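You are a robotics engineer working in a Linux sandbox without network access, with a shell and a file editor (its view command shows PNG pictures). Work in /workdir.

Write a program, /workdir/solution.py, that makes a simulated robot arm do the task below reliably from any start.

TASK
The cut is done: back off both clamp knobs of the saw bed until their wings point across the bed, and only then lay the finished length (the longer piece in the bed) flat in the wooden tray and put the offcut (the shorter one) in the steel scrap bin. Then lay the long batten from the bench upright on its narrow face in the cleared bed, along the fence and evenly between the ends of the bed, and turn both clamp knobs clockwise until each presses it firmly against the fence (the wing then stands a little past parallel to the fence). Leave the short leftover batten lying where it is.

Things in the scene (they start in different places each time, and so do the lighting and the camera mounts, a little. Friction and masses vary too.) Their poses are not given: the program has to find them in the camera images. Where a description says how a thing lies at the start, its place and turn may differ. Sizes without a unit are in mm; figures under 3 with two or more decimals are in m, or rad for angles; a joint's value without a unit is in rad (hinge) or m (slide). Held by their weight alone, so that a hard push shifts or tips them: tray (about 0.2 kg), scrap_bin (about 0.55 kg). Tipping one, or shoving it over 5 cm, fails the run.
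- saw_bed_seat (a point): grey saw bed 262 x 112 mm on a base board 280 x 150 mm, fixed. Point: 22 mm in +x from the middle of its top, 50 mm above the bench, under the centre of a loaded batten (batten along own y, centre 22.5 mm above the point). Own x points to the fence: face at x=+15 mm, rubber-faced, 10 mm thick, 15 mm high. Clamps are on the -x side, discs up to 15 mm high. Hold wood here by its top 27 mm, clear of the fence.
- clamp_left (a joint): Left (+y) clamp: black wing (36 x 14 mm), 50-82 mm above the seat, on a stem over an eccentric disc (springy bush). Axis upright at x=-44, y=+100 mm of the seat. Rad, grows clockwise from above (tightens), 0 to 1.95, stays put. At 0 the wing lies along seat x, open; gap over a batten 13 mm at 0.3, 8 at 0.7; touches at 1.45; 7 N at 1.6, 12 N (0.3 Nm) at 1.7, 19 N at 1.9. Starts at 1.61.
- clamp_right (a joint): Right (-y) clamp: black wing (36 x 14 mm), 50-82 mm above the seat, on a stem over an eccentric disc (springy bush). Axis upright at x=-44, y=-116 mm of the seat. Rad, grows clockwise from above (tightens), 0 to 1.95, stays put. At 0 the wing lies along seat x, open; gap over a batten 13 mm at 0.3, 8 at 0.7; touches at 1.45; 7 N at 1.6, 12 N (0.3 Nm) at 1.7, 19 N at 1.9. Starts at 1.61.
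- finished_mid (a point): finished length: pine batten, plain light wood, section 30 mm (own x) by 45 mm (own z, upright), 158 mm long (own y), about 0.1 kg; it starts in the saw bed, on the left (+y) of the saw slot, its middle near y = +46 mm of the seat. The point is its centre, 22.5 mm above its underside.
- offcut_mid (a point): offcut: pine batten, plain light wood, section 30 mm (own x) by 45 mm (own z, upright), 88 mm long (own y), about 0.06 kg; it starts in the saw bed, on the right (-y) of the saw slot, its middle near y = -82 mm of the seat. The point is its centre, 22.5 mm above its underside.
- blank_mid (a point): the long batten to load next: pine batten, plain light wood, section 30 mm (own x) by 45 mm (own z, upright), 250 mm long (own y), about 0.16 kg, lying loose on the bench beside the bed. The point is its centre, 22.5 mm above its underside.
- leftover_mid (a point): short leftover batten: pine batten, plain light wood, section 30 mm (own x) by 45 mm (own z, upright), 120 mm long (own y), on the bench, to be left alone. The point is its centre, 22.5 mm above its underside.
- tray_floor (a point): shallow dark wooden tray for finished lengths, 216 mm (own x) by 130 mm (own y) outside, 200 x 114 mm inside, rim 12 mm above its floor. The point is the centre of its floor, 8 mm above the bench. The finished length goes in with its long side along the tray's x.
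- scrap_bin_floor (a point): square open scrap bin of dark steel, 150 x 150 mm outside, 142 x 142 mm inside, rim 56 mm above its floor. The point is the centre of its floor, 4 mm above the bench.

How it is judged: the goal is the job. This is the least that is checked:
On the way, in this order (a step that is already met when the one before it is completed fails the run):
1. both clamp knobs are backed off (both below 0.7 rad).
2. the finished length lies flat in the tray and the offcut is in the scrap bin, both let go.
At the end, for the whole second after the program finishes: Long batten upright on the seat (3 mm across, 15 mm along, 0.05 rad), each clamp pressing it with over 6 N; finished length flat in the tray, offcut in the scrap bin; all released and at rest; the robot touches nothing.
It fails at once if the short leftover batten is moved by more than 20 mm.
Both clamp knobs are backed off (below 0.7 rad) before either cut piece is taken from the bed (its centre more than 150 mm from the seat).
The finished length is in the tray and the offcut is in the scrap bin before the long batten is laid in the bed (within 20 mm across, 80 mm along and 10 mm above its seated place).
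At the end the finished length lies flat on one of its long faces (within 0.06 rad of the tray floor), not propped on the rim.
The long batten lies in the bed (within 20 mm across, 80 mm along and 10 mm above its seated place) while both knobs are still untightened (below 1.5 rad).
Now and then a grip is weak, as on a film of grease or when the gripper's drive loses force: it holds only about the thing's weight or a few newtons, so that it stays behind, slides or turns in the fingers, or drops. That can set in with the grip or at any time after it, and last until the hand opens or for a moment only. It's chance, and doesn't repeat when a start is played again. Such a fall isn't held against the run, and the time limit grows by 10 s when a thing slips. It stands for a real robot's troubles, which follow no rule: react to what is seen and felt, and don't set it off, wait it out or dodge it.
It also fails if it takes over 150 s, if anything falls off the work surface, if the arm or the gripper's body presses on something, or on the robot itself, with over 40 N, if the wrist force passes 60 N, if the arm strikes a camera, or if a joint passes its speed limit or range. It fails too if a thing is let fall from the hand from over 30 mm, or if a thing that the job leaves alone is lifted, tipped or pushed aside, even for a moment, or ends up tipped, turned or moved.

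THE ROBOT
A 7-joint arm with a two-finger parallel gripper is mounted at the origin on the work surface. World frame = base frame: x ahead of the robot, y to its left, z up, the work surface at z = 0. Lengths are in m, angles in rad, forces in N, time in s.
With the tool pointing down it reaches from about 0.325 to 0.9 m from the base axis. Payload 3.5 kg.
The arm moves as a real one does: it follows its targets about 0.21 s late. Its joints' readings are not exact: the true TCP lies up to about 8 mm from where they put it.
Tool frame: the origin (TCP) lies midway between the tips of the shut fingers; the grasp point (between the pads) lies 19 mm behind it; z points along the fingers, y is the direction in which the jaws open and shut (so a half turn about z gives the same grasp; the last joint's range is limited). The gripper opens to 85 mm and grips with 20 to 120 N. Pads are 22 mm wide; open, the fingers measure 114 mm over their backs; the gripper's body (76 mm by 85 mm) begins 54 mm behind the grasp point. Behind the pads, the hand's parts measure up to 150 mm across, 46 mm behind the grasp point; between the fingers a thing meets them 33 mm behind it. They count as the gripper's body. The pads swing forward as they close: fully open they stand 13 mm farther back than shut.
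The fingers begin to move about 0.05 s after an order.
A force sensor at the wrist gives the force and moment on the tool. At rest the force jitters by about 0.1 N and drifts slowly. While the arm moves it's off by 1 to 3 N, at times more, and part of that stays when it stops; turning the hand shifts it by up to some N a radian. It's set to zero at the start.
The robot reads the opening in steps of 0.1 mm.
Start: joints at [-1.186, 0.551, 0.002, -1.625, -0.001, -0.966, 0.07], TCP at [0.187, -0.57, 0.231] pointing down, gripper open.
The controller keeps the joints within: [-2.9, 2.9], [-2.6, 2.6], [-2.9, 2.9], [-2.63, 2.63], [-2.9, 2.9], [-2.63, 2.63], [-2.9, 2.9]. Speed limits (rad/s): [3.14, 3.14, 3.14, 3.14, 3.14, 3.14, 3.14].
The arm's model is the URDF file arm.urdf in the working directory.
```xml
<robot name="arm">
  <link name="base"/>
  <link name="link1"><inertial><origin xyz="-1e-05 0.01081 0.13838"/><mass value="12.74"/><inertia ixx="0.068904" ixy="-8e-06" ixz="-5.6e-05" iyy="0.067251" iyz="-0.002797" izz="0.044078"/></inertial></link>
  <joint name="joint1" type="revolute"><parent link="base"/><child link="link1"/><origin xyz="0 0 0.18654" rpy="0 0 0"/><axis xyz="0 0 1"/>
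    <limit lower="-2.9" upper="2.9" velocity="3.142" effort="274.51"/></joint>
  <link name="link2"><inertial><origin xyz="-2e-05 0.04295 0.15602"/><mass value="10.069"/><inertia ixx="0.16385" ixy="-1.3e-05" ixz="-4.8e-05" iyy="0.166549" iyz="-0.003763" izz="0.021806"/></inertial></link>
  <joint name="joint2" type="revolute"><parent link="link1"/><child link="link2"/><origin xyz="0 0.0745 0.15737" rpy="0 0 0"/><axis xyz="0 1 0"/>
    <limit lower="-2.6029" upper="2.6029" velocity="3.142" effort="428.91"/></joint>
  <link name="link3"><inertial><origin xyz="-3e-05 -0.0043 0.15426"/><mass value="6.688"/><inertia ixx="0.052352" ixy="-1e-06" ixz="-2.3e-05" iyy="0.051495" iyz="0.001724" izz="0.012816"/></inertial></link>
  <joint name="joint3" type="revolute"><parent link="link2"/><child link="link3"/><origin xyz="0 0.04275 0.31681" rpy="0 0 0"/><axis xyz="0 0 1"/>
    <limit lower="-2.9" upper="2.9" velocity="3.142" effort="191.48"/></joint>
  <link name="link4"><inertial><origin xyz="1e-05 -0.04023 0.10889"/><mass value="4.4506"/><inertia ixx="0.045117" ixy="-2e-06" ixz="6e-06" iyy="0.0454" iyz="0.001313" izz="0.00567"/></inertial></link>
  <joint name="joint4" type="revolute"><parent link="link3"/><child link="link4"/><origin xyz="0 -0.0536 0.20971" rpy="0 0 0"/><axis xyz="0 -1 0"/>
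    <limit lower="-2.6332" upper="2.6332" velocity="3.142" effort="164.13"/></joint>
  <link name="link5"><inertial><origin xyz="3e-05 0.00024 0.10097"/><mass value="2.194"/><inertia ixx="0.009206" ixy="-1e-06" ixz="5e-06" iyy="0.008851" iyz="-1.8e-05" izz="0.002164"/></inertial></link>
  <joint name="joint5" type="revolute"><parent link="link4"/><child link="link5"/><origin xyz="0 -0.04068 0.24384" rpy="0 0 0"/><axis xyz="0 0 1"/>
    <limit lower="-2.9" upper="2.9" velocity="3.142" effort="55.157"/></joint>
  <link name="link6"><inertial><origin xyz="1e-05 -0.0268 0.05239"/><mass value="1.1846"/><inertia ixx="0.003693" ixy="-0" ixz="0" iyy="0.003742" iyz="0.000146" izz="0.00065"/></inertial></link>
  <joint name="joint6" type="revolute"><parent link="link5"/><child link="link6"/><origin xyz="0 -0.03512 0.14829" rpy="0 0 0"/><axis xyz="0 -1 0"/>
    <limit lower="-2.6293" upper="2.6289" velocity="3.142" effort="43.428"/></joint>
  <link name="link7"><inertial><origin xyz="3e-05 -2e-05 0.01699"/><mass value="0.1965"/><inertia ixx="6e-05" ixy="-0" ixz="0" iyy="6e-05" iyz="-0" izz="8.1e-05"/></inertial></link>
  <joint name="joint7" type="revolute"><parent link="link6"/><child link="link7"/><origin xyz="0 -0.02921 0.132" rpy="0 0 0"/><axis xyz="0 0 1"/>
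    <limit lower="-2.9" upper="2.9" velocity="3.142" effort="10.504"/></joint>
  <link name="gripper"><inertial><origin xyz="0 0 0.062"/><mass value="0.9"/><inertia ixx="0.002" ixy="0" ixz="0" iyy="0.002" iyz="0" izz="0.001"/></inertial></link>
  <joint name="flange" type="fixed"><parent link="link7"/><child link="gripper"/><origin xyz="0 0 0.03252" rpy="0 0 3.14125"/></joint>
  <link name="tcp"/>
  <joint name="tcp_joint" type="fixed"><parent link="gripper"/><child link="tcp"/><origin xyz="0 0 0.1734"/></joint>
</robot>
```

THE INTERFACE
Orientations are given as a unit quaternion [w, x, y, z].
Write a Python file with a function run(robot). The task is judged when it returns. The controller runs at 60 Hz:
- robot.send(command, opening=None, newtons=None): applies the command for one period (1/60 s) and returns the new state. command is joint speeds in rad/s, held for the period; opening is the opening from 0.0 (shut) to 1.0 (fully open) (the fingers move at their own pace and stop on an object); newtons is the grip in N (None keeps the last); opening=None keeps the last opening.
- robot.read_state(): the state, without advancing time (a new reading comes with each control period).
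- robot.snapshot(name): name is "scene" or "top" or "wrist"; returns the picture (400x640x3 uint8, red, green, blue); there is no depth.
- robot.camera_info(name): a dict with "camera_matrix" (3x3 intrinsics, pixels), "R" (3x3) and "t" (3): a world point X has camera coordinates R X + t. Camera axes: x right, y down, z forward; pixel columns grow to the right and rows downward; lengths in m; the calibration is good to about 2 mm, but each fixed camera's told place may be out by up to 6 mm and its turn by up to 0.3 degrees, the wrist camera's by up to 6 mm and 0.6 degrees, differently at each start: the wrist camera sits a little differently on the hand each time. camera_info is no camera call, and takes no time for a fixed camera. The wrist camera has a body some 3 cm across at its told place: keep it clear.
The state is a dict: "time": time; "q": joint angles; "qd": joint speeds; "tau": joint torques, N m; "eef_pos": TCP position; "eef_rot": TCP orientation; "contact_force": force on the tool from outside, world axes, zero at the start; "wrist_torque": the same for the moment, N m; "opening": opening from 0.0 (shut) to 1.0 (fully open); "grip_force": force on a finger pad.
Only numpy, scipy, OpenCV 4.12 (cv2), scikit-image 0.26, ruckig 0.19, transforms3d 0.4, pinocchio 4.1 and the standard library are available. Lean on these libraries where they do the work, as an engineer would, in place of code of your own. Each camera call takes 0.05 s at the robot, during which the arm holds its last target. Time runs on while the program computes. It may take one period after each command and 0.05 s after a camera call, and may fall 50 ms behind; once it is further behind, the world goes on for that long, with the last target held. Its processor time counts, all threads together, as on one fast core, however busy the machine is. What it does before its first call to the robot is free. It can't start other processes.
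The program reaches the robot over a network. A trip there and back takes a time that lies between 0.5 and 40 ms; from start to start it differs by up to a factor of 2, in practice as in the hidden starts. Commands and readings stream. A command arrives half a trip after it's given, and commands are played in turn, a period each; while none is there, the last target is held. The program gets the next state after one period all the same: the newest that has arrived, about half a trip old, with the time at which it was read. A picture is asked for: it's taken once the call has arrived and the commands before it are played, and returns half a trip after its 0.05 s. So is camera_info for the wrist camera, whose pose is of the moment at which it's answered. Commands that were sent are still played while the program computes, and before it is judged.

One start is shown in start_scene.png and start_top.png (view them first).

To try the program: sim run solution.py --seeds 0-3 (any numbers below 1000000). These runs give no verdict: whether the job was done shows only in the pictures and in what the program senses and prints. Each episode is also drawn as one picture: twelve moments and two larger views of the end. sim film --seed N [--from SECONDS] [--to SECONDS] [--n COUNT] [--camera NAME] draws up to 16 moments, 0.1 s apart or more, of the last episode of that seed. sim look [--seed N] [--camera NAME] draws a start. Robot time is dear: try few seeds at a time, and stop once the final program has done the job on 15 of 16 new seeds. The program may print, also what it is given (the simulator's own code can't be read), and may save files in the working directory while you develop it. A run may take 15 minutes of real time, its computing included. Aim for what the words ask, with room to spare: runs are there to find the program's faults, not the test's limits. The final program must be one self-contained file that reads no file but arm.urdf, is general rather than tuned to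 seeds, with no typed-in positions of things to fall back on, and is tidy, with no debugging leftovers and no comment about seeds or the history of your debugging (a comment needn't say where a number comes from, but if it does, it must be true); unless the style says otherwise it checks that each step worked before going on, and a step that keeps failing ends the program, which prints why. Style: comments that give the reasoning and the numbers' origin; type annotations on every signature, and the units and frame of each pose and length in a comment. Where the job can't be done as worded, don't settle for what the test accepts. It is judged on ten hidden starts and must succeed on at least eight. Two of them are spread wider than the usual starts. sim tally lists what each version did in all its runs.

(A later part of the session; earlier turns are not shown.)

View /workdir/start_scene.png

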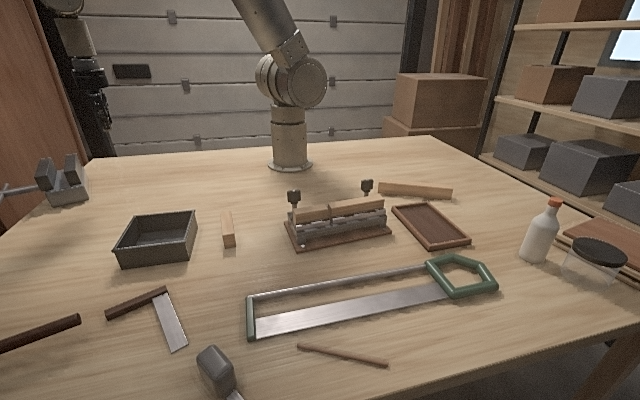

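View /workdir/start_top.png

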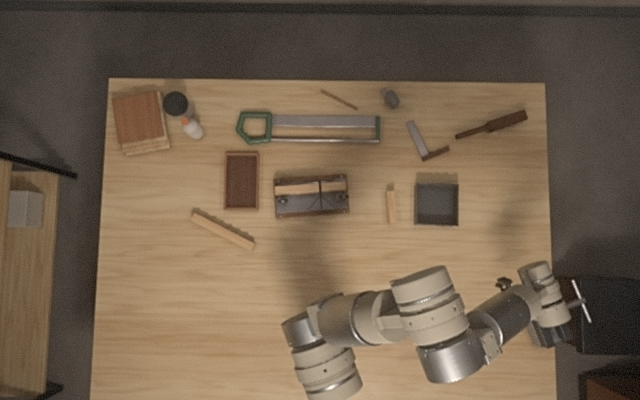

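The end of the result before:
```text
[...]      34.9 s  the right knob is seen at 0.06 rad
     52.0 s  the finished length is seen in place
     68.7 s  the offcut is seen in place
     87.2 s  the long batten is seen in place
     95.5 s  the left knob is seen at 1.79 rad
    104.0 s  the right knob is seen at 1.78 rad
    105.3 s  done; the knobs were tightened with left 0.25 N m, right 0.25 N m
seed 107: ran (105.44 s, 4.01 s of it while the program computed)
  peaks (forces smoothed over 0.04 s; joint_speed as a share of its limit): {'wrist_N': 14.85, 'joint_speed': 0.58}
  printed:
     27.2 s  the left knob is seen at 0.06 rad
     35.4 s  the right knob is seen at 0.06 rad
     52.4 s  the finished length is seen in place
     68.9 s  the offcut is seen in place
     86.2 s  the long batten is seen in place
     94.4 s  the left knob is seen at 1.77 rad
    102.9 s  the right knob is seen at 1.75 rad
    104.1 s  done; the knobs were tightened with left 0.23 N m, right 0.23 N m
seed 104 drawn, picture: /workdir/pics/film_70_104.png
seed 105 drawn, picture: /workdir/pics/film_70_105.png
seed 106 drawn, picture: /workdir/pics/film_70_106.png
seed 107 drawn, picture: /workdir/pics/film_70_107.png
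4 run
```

```bash
cd /workdir && sim run solution.py --seeds 108-111 | tee v3.log
```

```text
seed 108: ran (121.42 s, 5.84 s of it while the program computed)
  peaks (forces smoothed over 0.04 s; joint_speed as a share of its limit): {'wrist_N': 33.38, 'joint_speed': 0.65}
  printed:
     26.9 s  the left knob is seen at 0.06 rad
     35.2 s  the right knob is seen at 0.05 rad
     52.6 s  the finished length is seen in place
     61.0 s  the grip on the offcut did not hold
     66.5 s  the offcut is found 0.001 m from where it was expected
     83.5 s  the offcut is seen in place
    101.8 s  the long batten is seen in place
    110.2 s  the left knob is seen at 1.79 rad
    118.8 s  the right knob is seen at 1.77 rad
    120.1 s  done; the knobs were tightened with left 0.23 N m, right 0.23 N m
seed 109: ran (123.52 s, 5.59 s of it while the program computed)
  peaks (forces smoothed over 0.04 s; joint_speed as a share of its limit): {'wrist_N': 21.19, 'joint_speed': 0.59}
  printed:
     26.7 s  the left knob is seen at 0.07 rad
     35.0 s  the right knob is seen at 0.04 rad
     44.1 s  the grip on the finished length is weak: gripping again
     55.7 s  the finished length is seen in place
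     64.0 s  the grip on the offcut did not hold
     69.4 s  the offcut is found 0.013 m from where it was expected
     86.4 s  the offcut is seen in place
    104.1 s  the long batten is seen in place
    112.5 s  the left knob is seen at 1.78 rad
    121.0 s  the right knob is seen at 1.76 rad
    122.2 s  done; the knobs were tightened with left 0.23 N m, right 0.24 N m
seed 110: ran (108.02 s, 3.82 s of it while the program computed)
  peaks (forces smoothed over 0.04 s; joint_speed as a share of its limit): {'wrist_N': 11.76, 'joint_speed': 0.61}
  printed:
     26.7 s  the left knob is seen at 0.08 rad
     34.9 s  the right knob is seen at 0.05 rad
     52.0 s  the finished length is seen in place
     70.5 s  the offcut is seen in place
     88.5 s  the long batten is seen in place
     96.8 s  the left knob is seen at 1.76 rad
    105.4 s  the right knob is seen at 1.77 rad
    106.7 s  done; the knobs were tightened with left 0.23 N m, right 0.22 N m
seed 111: ran (121.58 s, 6.2 s of it while the program computed)
  peaks (forces smoothed over 0.04 s; joint_speed as a share of its limit): {'wrist_N': 18.88, 'joint_speed': 0.63}
  printed:
     27.2 s  the left knob is seen at 0.06 rad
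     35.5 s  the right knob is seen at 0.07 rad
     52.5 s  the finished length is seen in place
     61.1 s  the grip on the offcut did not hold
     66.6 s  the offcut is found 0.001 m from where it was expected
     83.9 s  the offcut is seen in place
    102.2 s  the long batten is seen in place
    110.5 s  the left knob is seen at 1.77 rad
    119.0 s  the right knob is seen at 1.77 rad
    120.3 s  done; the knobs were tightened with left 0.24 N m, right 0.23 N m
seed 108 drawn, picture: /workdir/pics/film_74_108.png
seed 109 drawn, picture: /workdir/pics/film_74_109.png
seed 110 drawn, picture: /workdir/pics/film_74_110.png
seed 111 drawn, picture: /workdir/pics/film_74_111.png
4 run
```

```bash
cd /workdir && sim film --seed 108 --from 58.2 --to 61.7 --n 9 --camera wrist; sim film --seed 109 --from 61.4 --to 64.6 --n 9 --camera wrist;  sim film --seed 111 --from 58.3 --to 61.5 --n 9 --camera wrist; python3 -c "
import cv2,numpy as np
im=[cv2.imread('pics/'+f) for f in ('part_4_108.png','part_5_109.png','part_6_111.png')]
cv2.imwrite('m.png',np.vstack(im))"
```

View /workdir/m.png

```text
picture: /workdir/pics/part_4_108.png
picture: /workdir/pics/part_5_109.png
picture: /workdir/pics/part_6_111.png
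```

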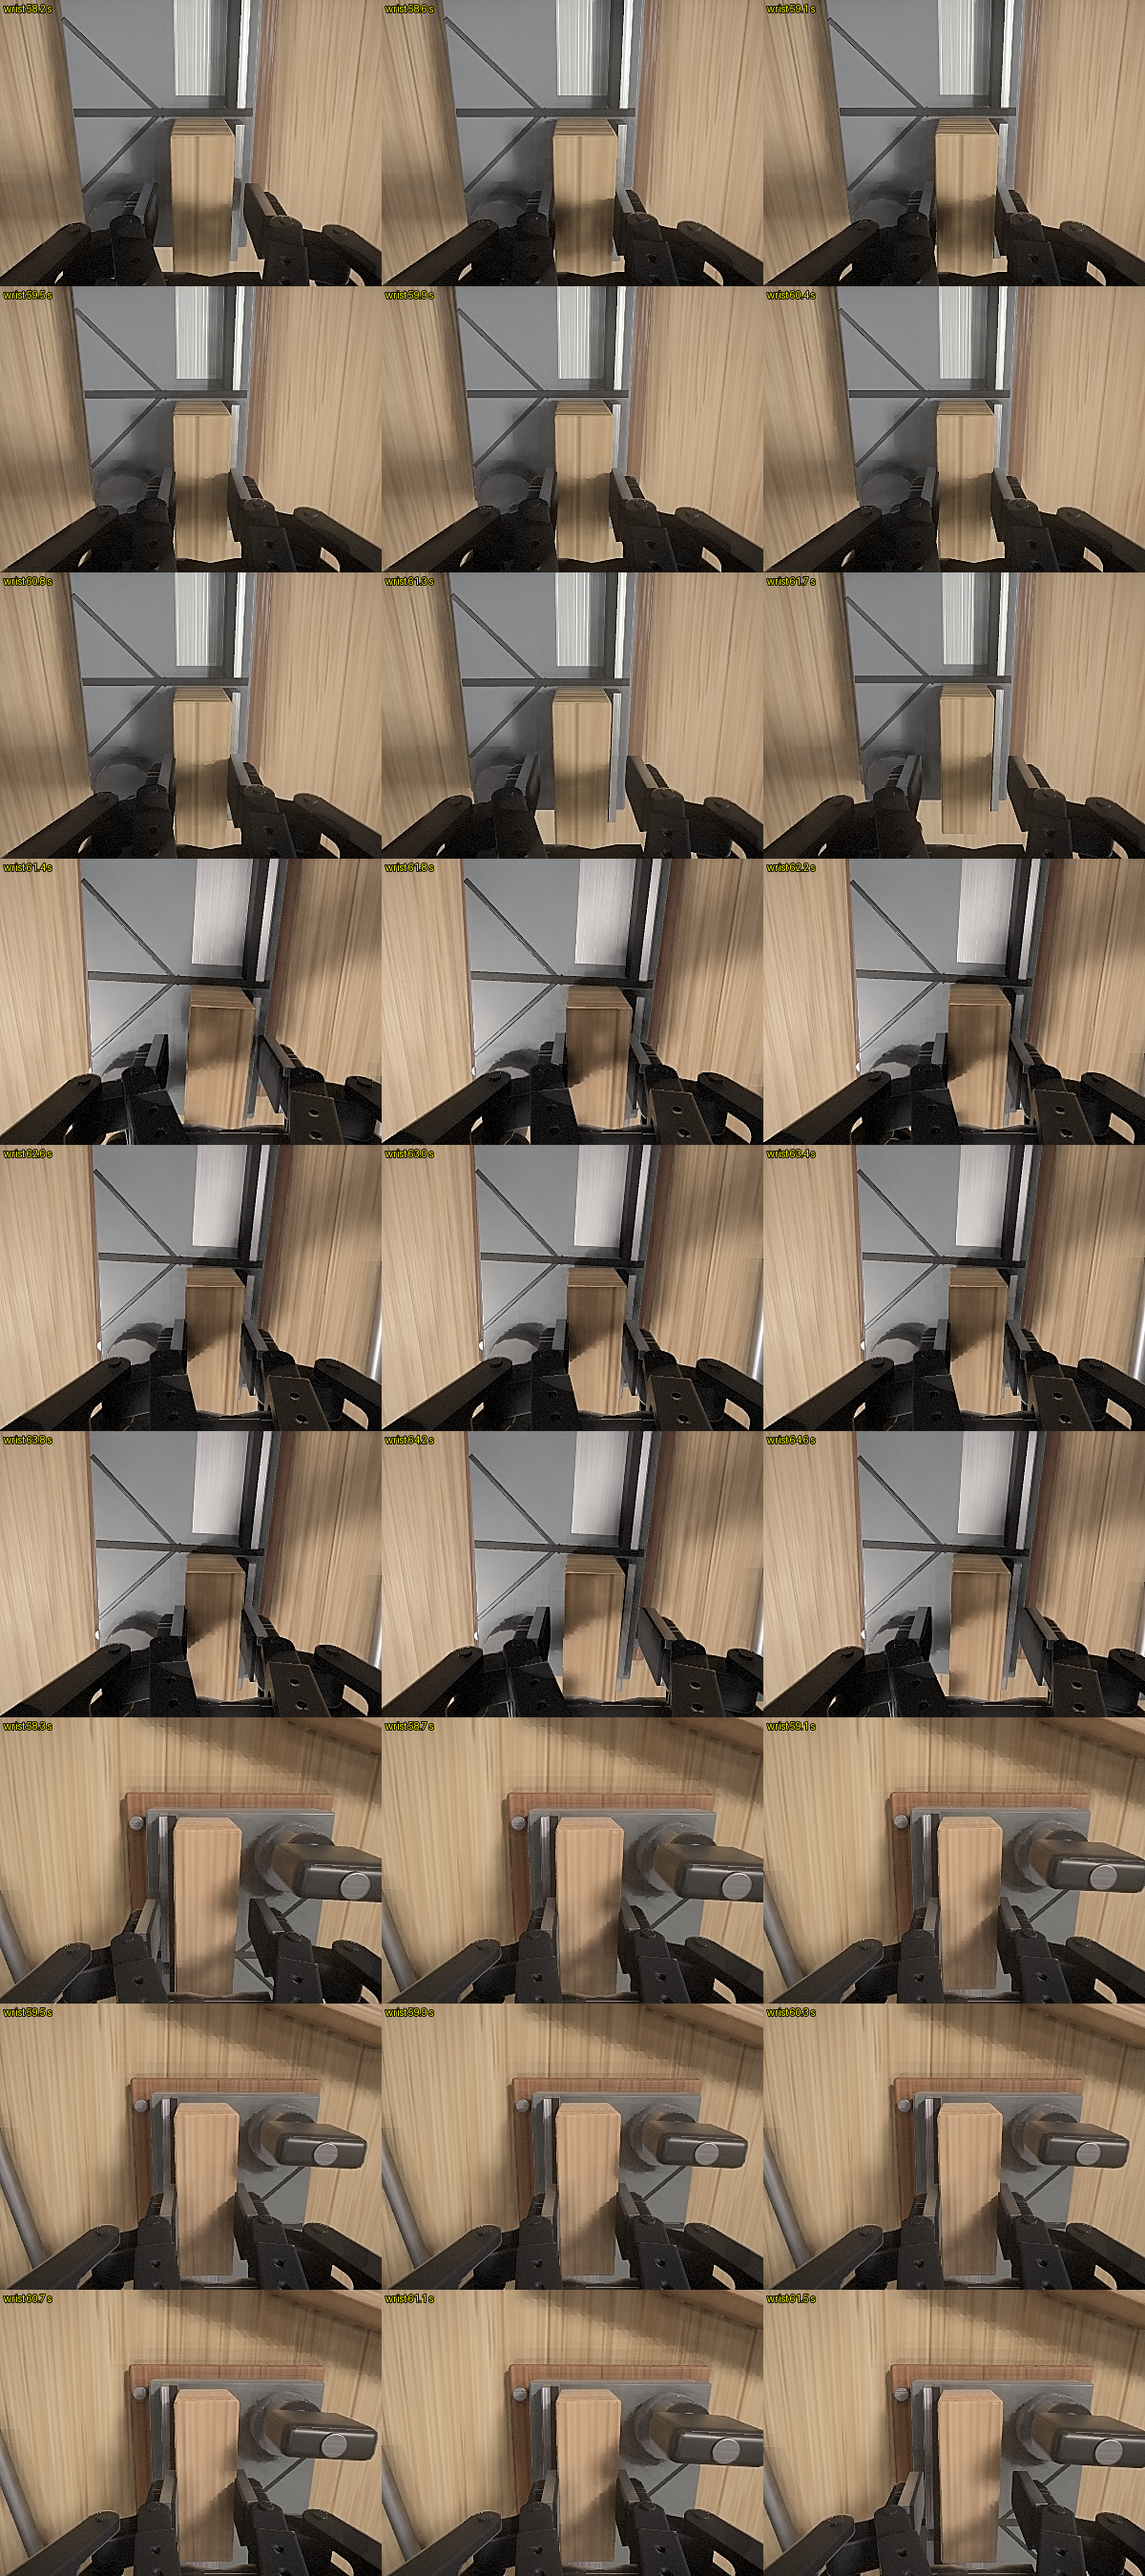

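```bash
cd /workdir && sim run solution.py --seeds 112-115 | tee v4.log; cmp solution.py dev/final_a.py; python3 -c "
import cv2,numpy as np,glob
for k,r in enumerate((range(100,108),range(108,116))):
    im=[cv2.imread(sorted(glob.glob('pics/film_*_%d.png'%s))[-1])[675:] for s in r]
    for s,i in zip(r,im): cv2.putText(i,str(s),(10,60),0,1.2,(0,0,255),3)
    cv2.imwrite('end%d.png'%k,np.vstack([np.hstack(im[i:i+2]) for i in range(0,8,2)]))"; sim tally | tail -25
```

View /workdir/end0.png

View /workdir/end1.png

```text
seed 112: ran (151.07 s, 17.51 s of it while the program computed)
  peaks (forces smoothed over 0.04 s; joint_speed as a share of its limit): {'wrist_N': 13.41, 'joint_speed': 0.66}
  printed:
     26.7 s  the left knob is seen at 0.06 rad
     34.9 s  the right knob is seen at 0.04 rad
     52.7 s  the finished length is seen in place
     69.6 s  the offcut is seen in place
     78.3 s  the grip on the long batten did not hold
     84.1 s  the long batten is found 0.000 m from where it was expected
     94.1 s  the grip on the long batten did not hold
     99.9 s  the long batten is found 0.000 m from where it was expected
    110.0 s  the grip on the long batten did not hold
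    115.8 s  the long batten is found 0.001 m from where it was expected
    125.8 s  the grip on the long batten did not hold
    131.6 s  the long batten is found 0.000 m from where it was expected
    141.5 s  the grip on the long batten did not hold
    147.3 s  the long batten is found 0.000 m from where it was expected
    Stopped: the long batten is not in place after 5 tries.
seed 113: ran (122.08 s, 5.99 s of it while the program computed)
  peaks (forces smoothed over 0.04 s; joint_speed as a share of its limit): {'wrist_N': 26.17, 'joint_speed': 0.61}
  printed:
     26.9 s  the left knob is seen at 0.07 rad
     35.1 s  the right knob is seen at 0.06 rad
     52.3 s  the finished length is seen in place
     60.7 s  the grip on the offcut did not hold
     66.1 s  the offcut is found 0.001 m from where it was expected
     84.5 s  the offcut is seen in place
    102.7 s  the long batten is seen in place
    111.0 s  the left knob is seen at 1.77 rad
    119.5 s  the right knob is seen at 1.77 rad
    120.8 s  done; the knobs were tightened with left 0.25 N m, right 0.24 N m
seed 114: ran (109.98 s, 3.78 s of it while the program computed)
  peaks (forces smoothed over 0.04 s; joint_speed as a share of its limit): {'wrist_N': 28.81, 'joint_speed': 0.79}
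  printed:
     26.9 s  the left knob is seen at 0.05 rad
     35.1 s  the right knob is seen at 0.05 rad
     45.8 s  the finished length is not square in the fingers
     54.9 s  the finished length is seen in place
     72.2 s  the offcut is seen in place
     90.5 s  the long batten is seen in place
     99.0 s  the left knob is seen at 1.77 rad
    107.4 s  the right knob is seen at 1.75 rad
    108.7 s  done; the knobs were tightened with left 0.24 N m, right 0.23 N m
seed 115: ran (106.43 s, 3.77 s of it while the program computed)
  peaks (forces smoothed over 0.04 s; joint_speed as a share of its limit): {'wrist_N': 15.71, 'joint_speed': 0.64}
  printed:
     26.8 s  the left knob is seen at 0.05 rad
     35.0 s  the right knob is seen at 0.05 rad
     51.9 s  the finished length is seen in place
     68.7 s  the offcut is seen in place
     86.8 s  the long batten is seen in place
     95.2 s  the left knob is seen at 1.78 rad
    103.8 s  the right knob is seen at 1.77 rad
    105.1 s  done; the knobs were tightened with left 0.22 N m, right 0.22 N m
seed 112 drawn, picture: /workdir/pics/film_78_112.png
seed 113 drawn, picture: /workdir/pics/film_78_113.png
seed 114 drawn, picture: /workdir/pics/film_78_114.png
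seed 115 drawn, picture: /workdir/pics/film_78_115.png
4 run
version 1, dev/probe.py: 2 runs, on seeds 0-1; peak wrist force 1 N, highest fall 0 mm, largest shift of a thing to be left alone 0 mm
version 2, dev/grab.py: 24 runs, on seeds 0-23; peak wrist force 0 N, highest fall 0 mm, largest shift of a thing to be left alone 0 mm
version 3, dev/collect.py: 2 runs, on seeds 19-20; peak wrist force 2 N, highest fall 0 mm, largest shift of a thing to be left alone 0 mm
version 4, dev/collect.py: 5 runs, on seeds 5-7,13-14; peak wrist force 2 N, highest fall 0 mm, largest shift of a thing to be left alone 0 mm
version 5, dev/rec.py: 2 runs, on seeds 0-1; peak wrist force 11 N, highest fall 3 mm, largest shift of a thing to be left alone 0 mm
version 6, dev/rec.py: 17 runs, on seeds 2-5,10-15,21-23; peak wrist force 29 N, highest fall 0 mm, largest shift of a thing to be left alone 0 mm
version 7, dev/drop.py: 2 runs, on seeds 6-7; peak wrist force 15 N, highest fall 81 mm, largest shift of a thing to be left alone 3 mm
version 8, dev/tip.py: 2 runs, on seeds 8-9; peak wrist force 0 N, highest fall 0 mm, largest shift of a thing to be left alone 0 mm
version 9, dev/tip.py: 2 runs, on seeds 8-9; peak wrist force 18 N, highest fall 0 mm, largest shift of a thing to be left alone 0 mm
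version 10, dev/drop.py: 4 runs, on seeds 16-19; peak wrist force 61 N, highest fall 125 mm, largest shift of a thing to be left alone 0 mm
version 11, solution.py as it stands: 16 runs, on seeds 100-115; peak wrist force 33 N, highest fall 6 mm, largest shift of a thing to be left alone 0 mm
```

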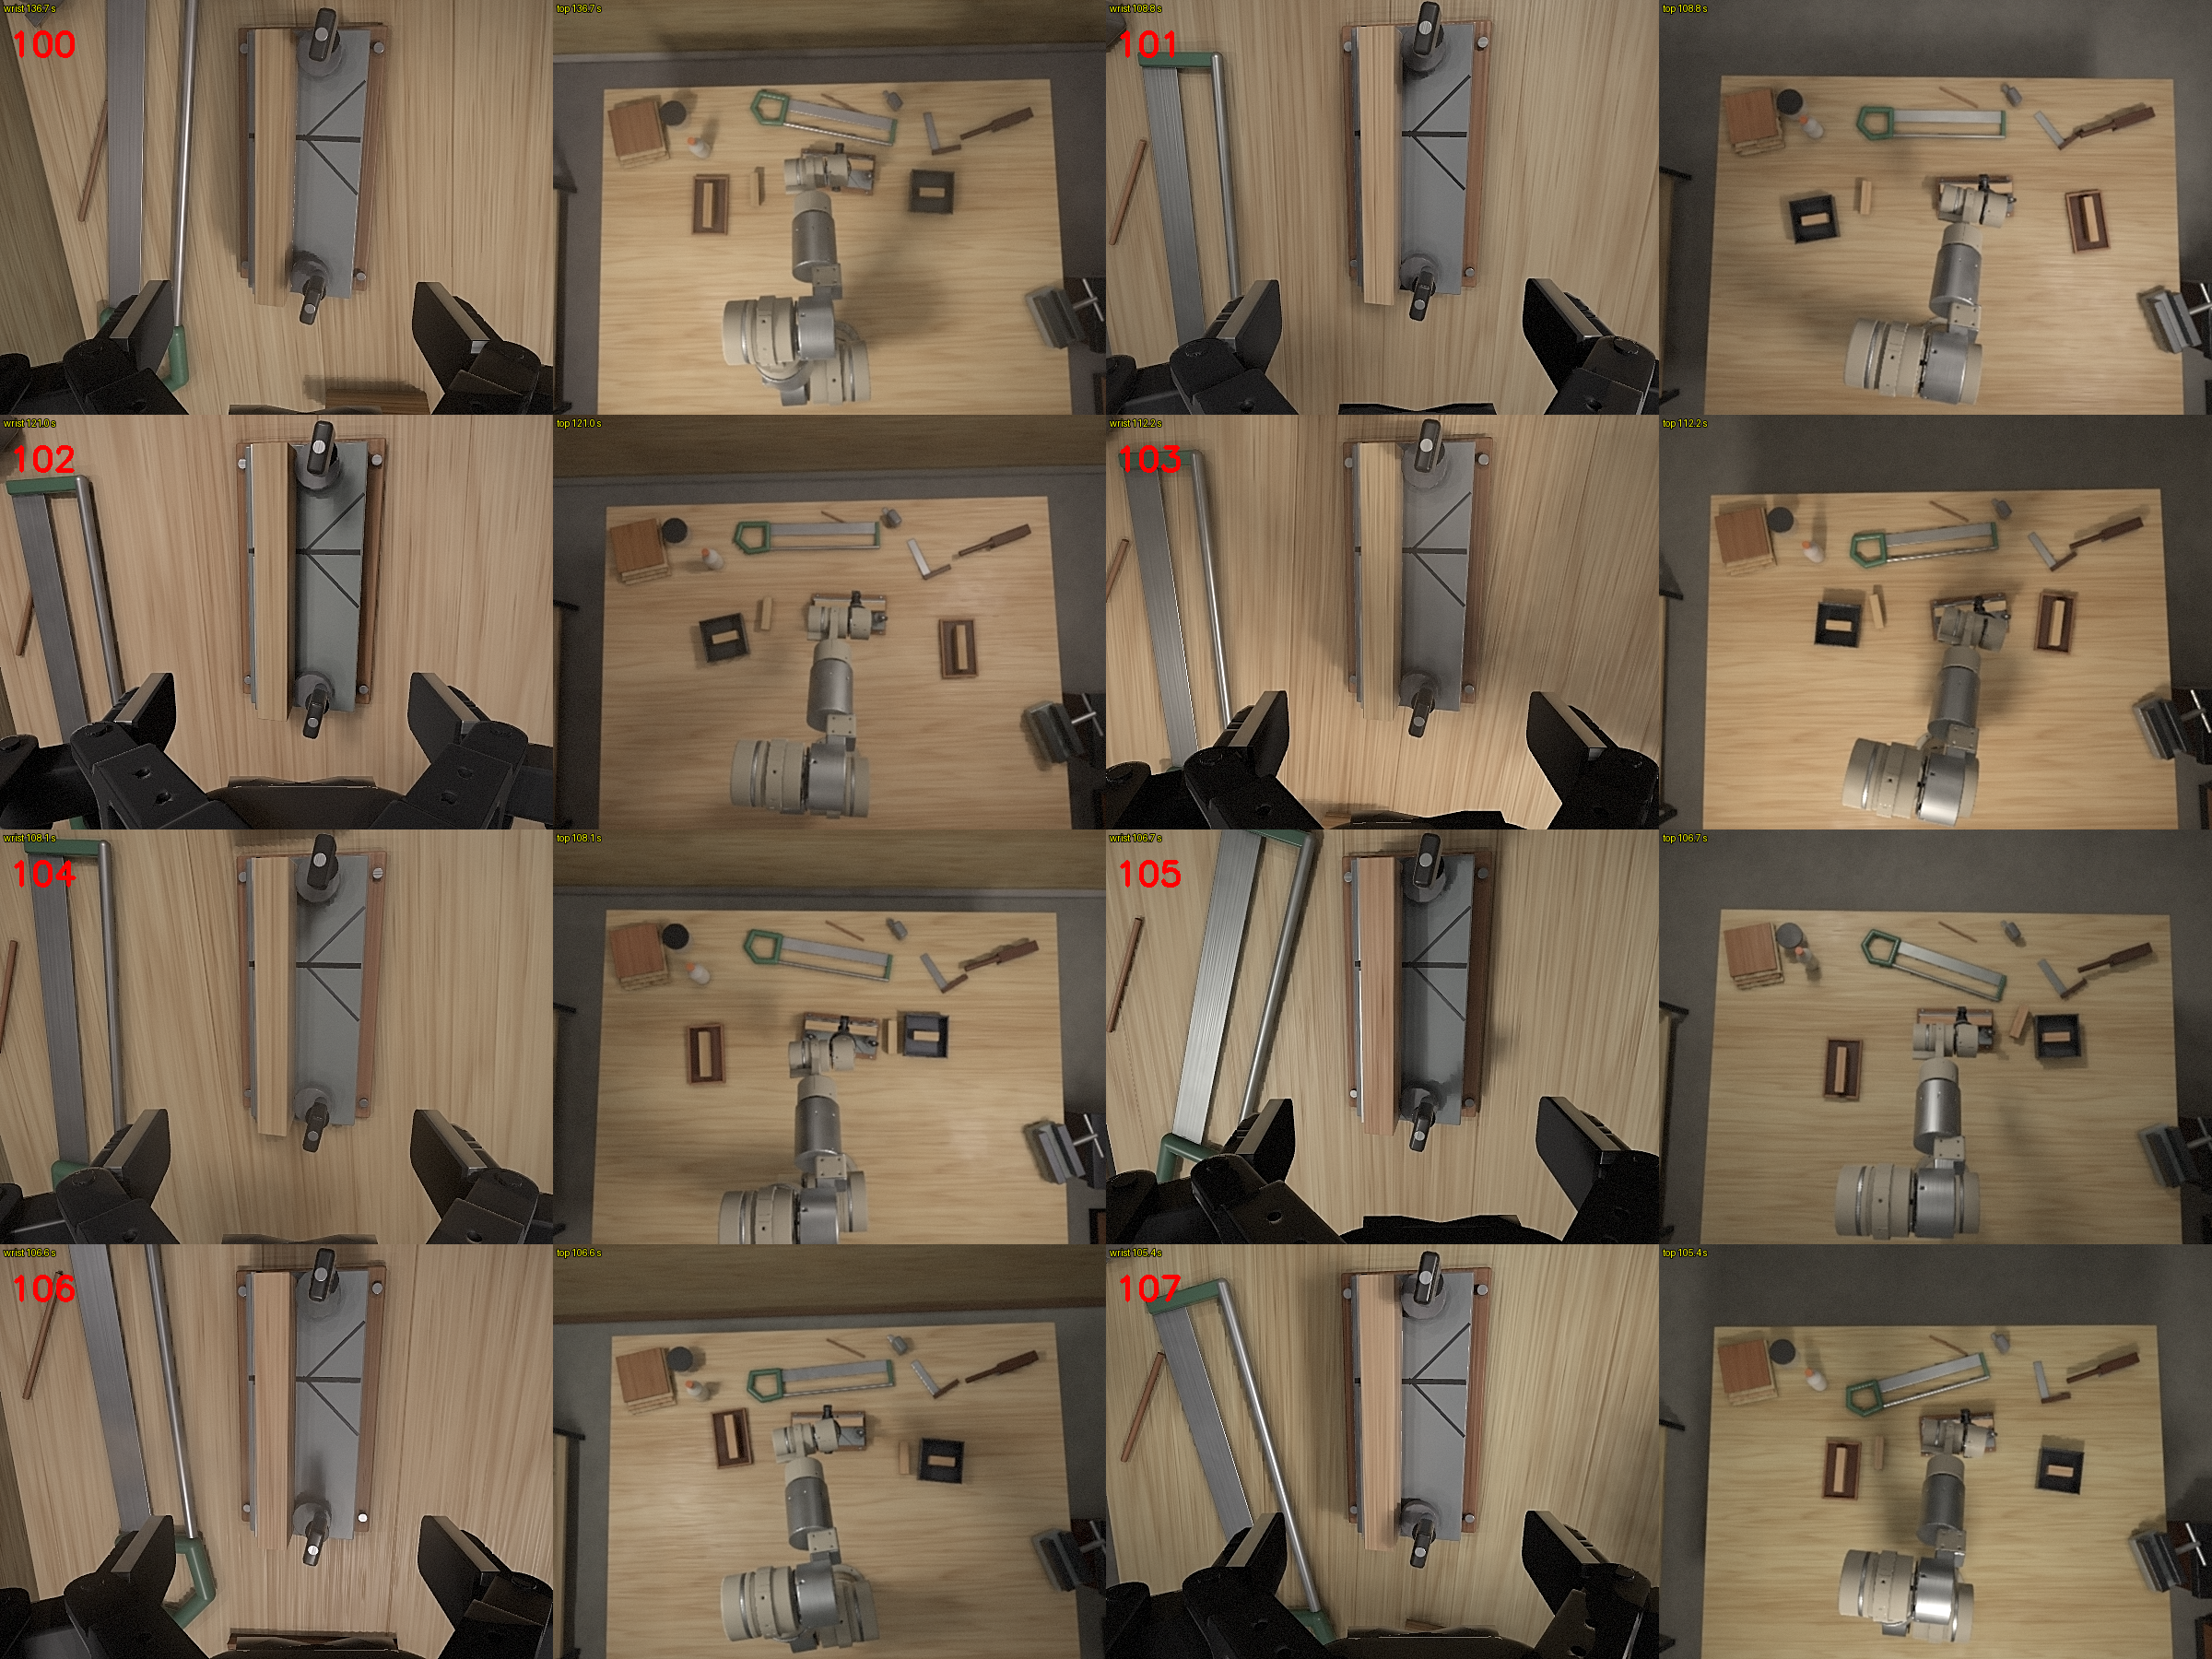

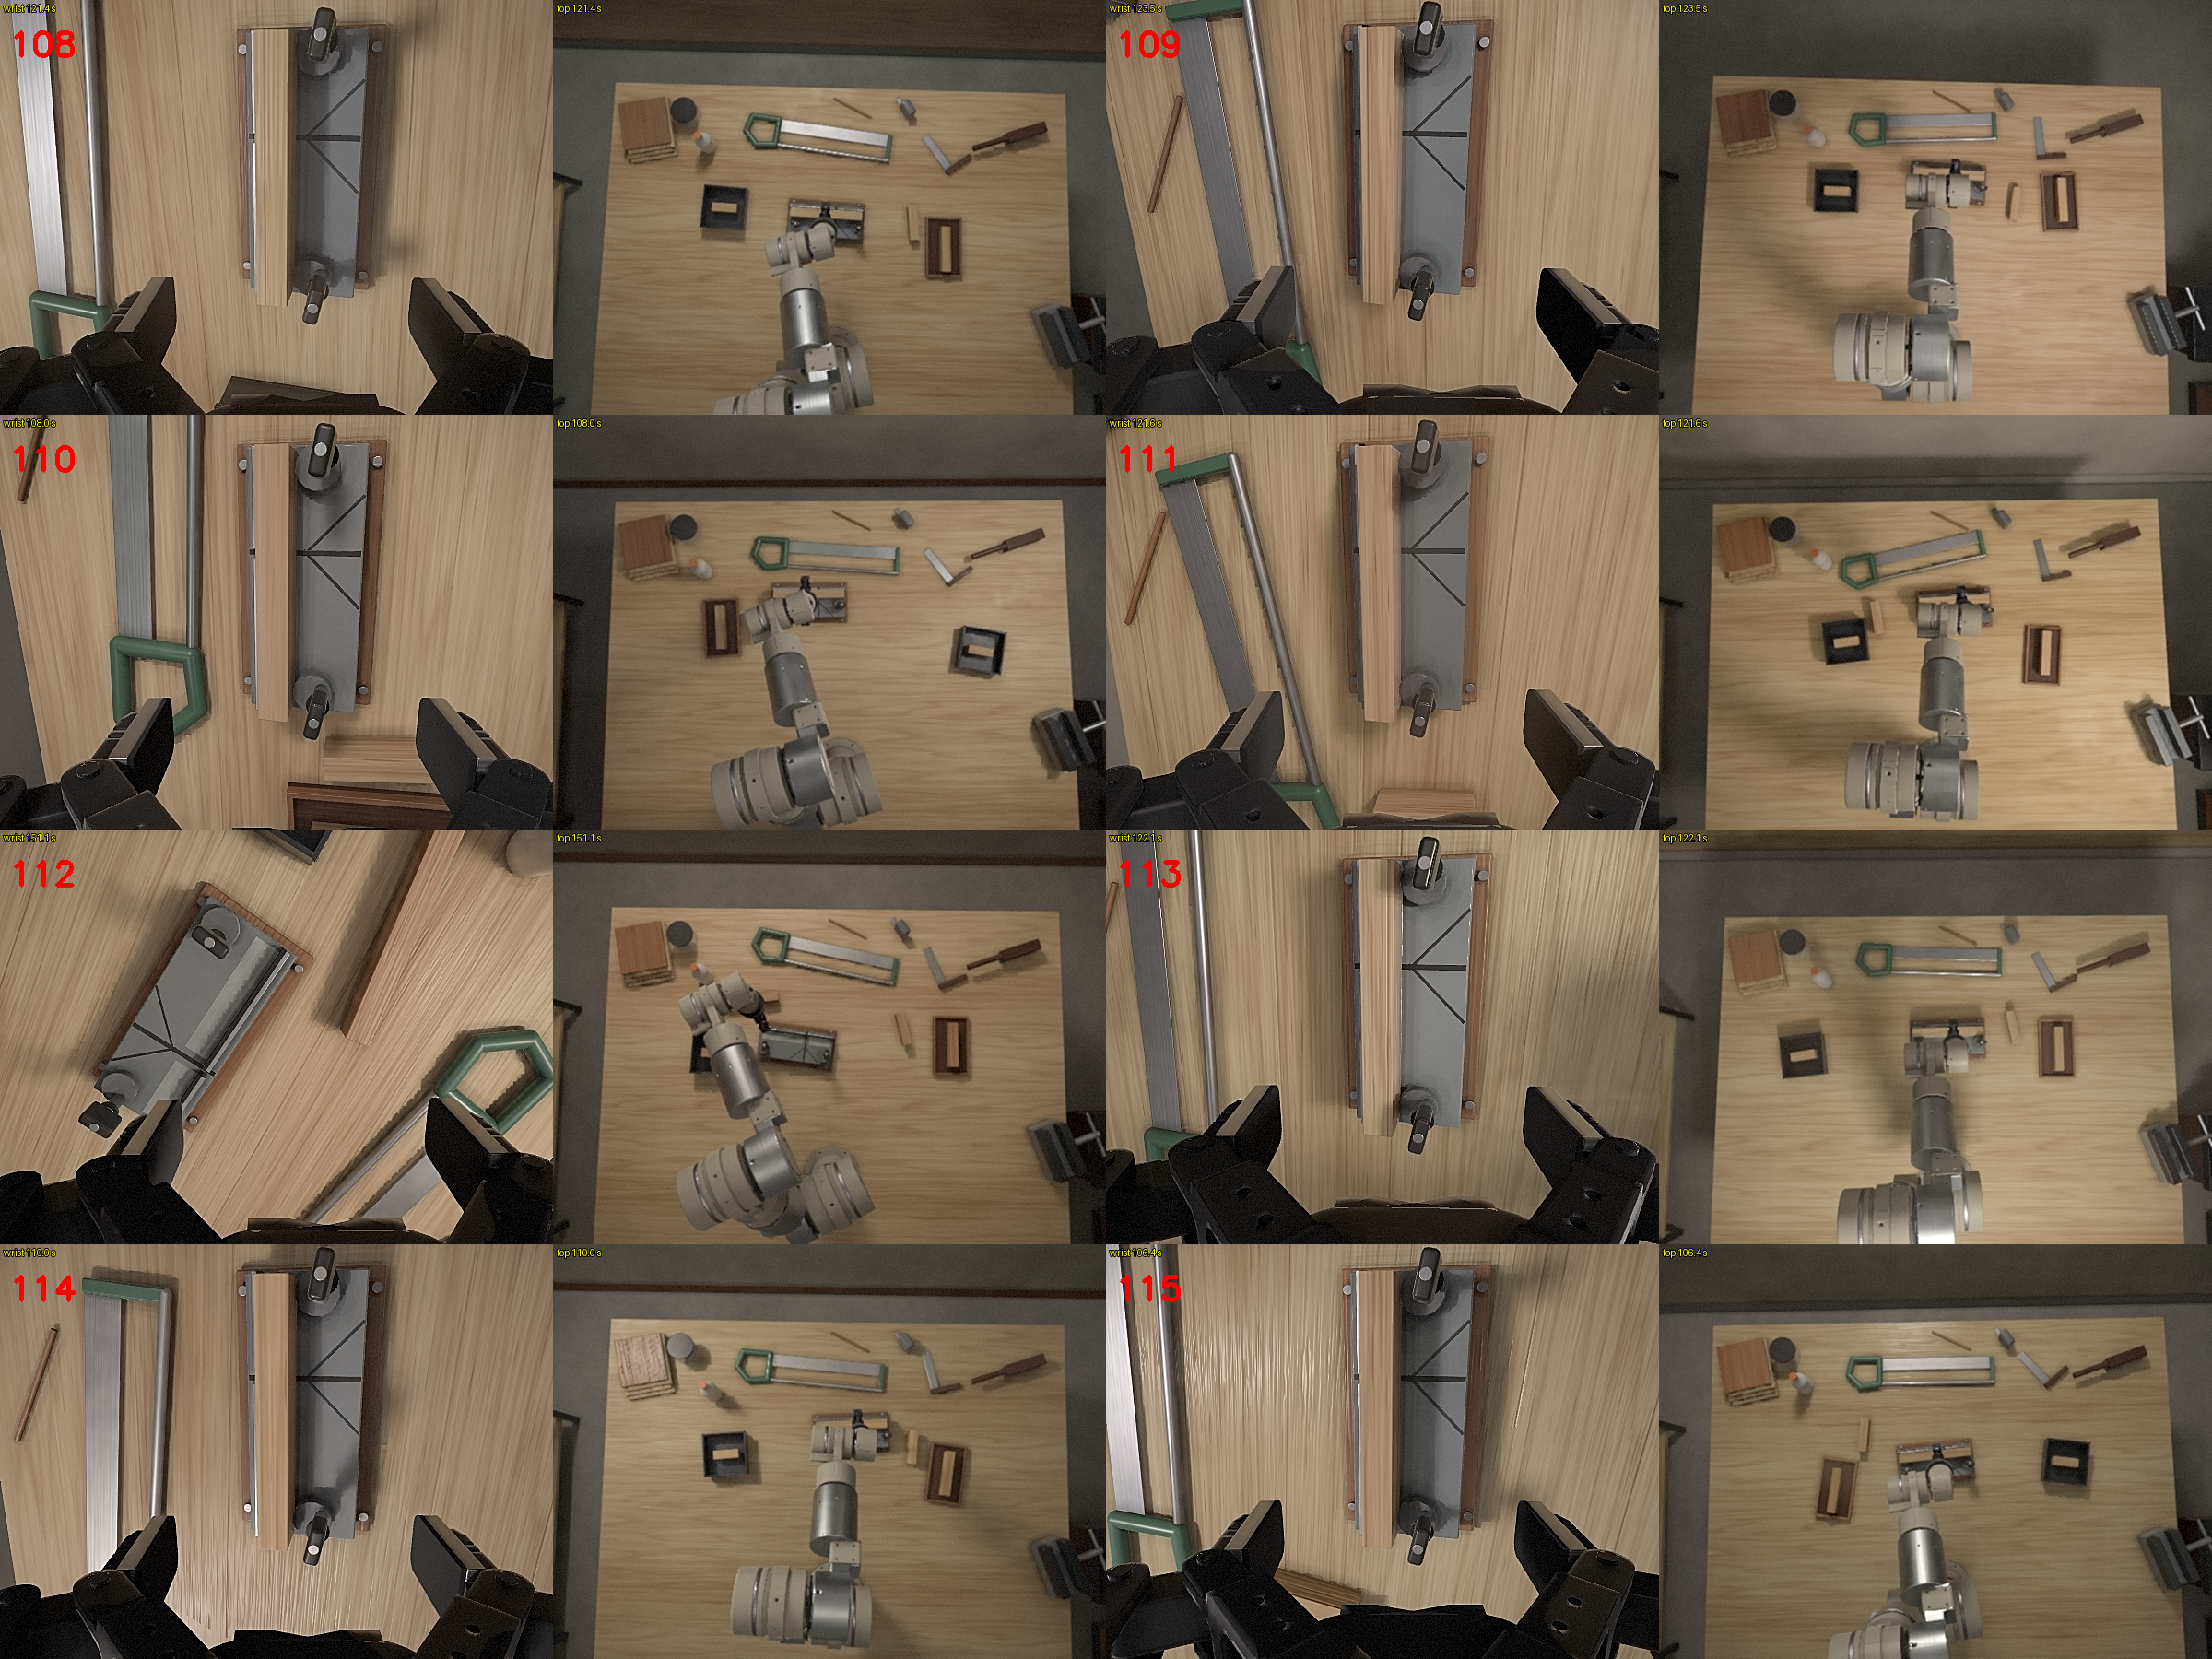

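```bash
cd /workdir && sim film --seed 112 --from 75.4 --to 78.9 --n 9 --camera wrist; sim film --seed 112 --from 91.2 --to 94.7 --n 9 --camera wrist; python3 -c "
import cv2,numpy as np
cv2.imwrite('m.png',np.vstack([cv2.imread('pics/'+f) for f in ('part_7_112.png','part_8_112.png')]))"
```

View /workdir/m.png

```text
picture: /workdir/pics/part_7_112.png
picture: /workdir/pics/part_8_112.png
```

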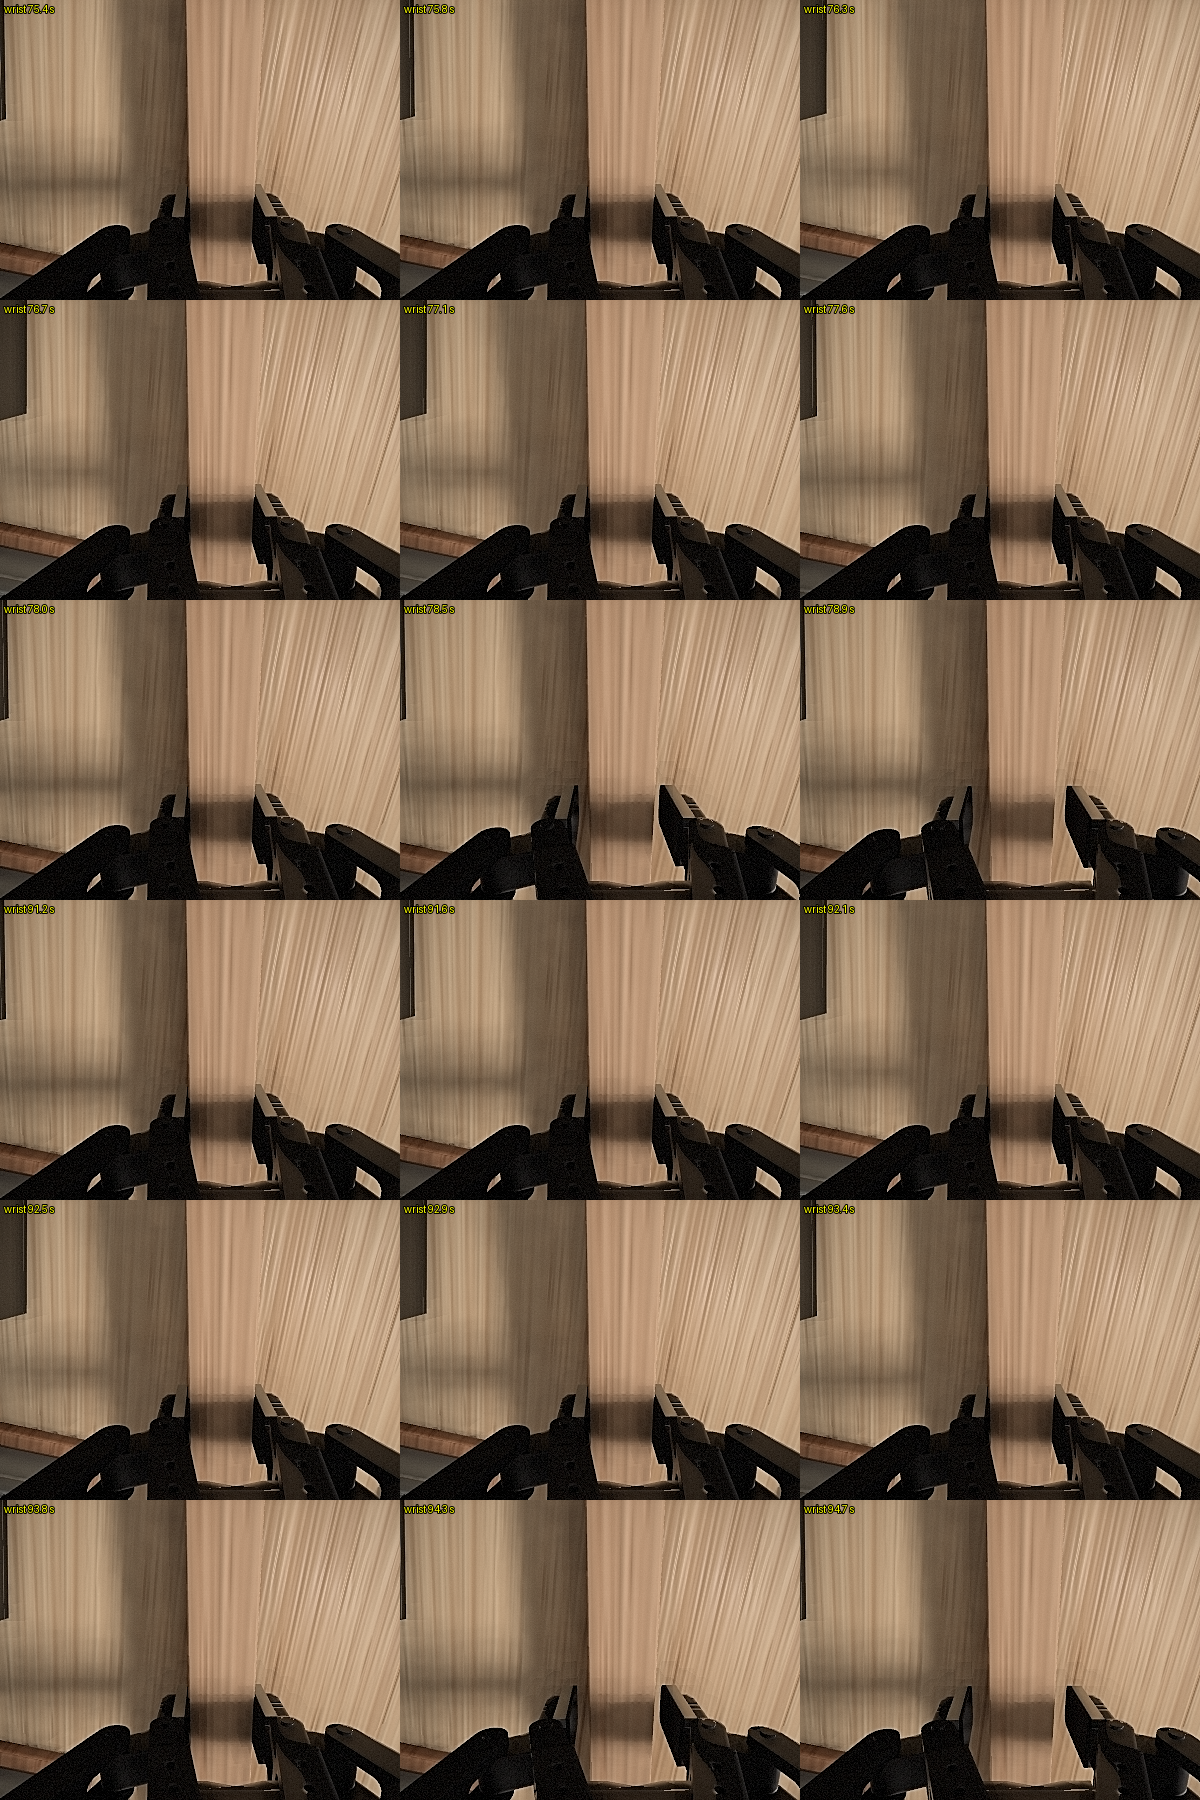

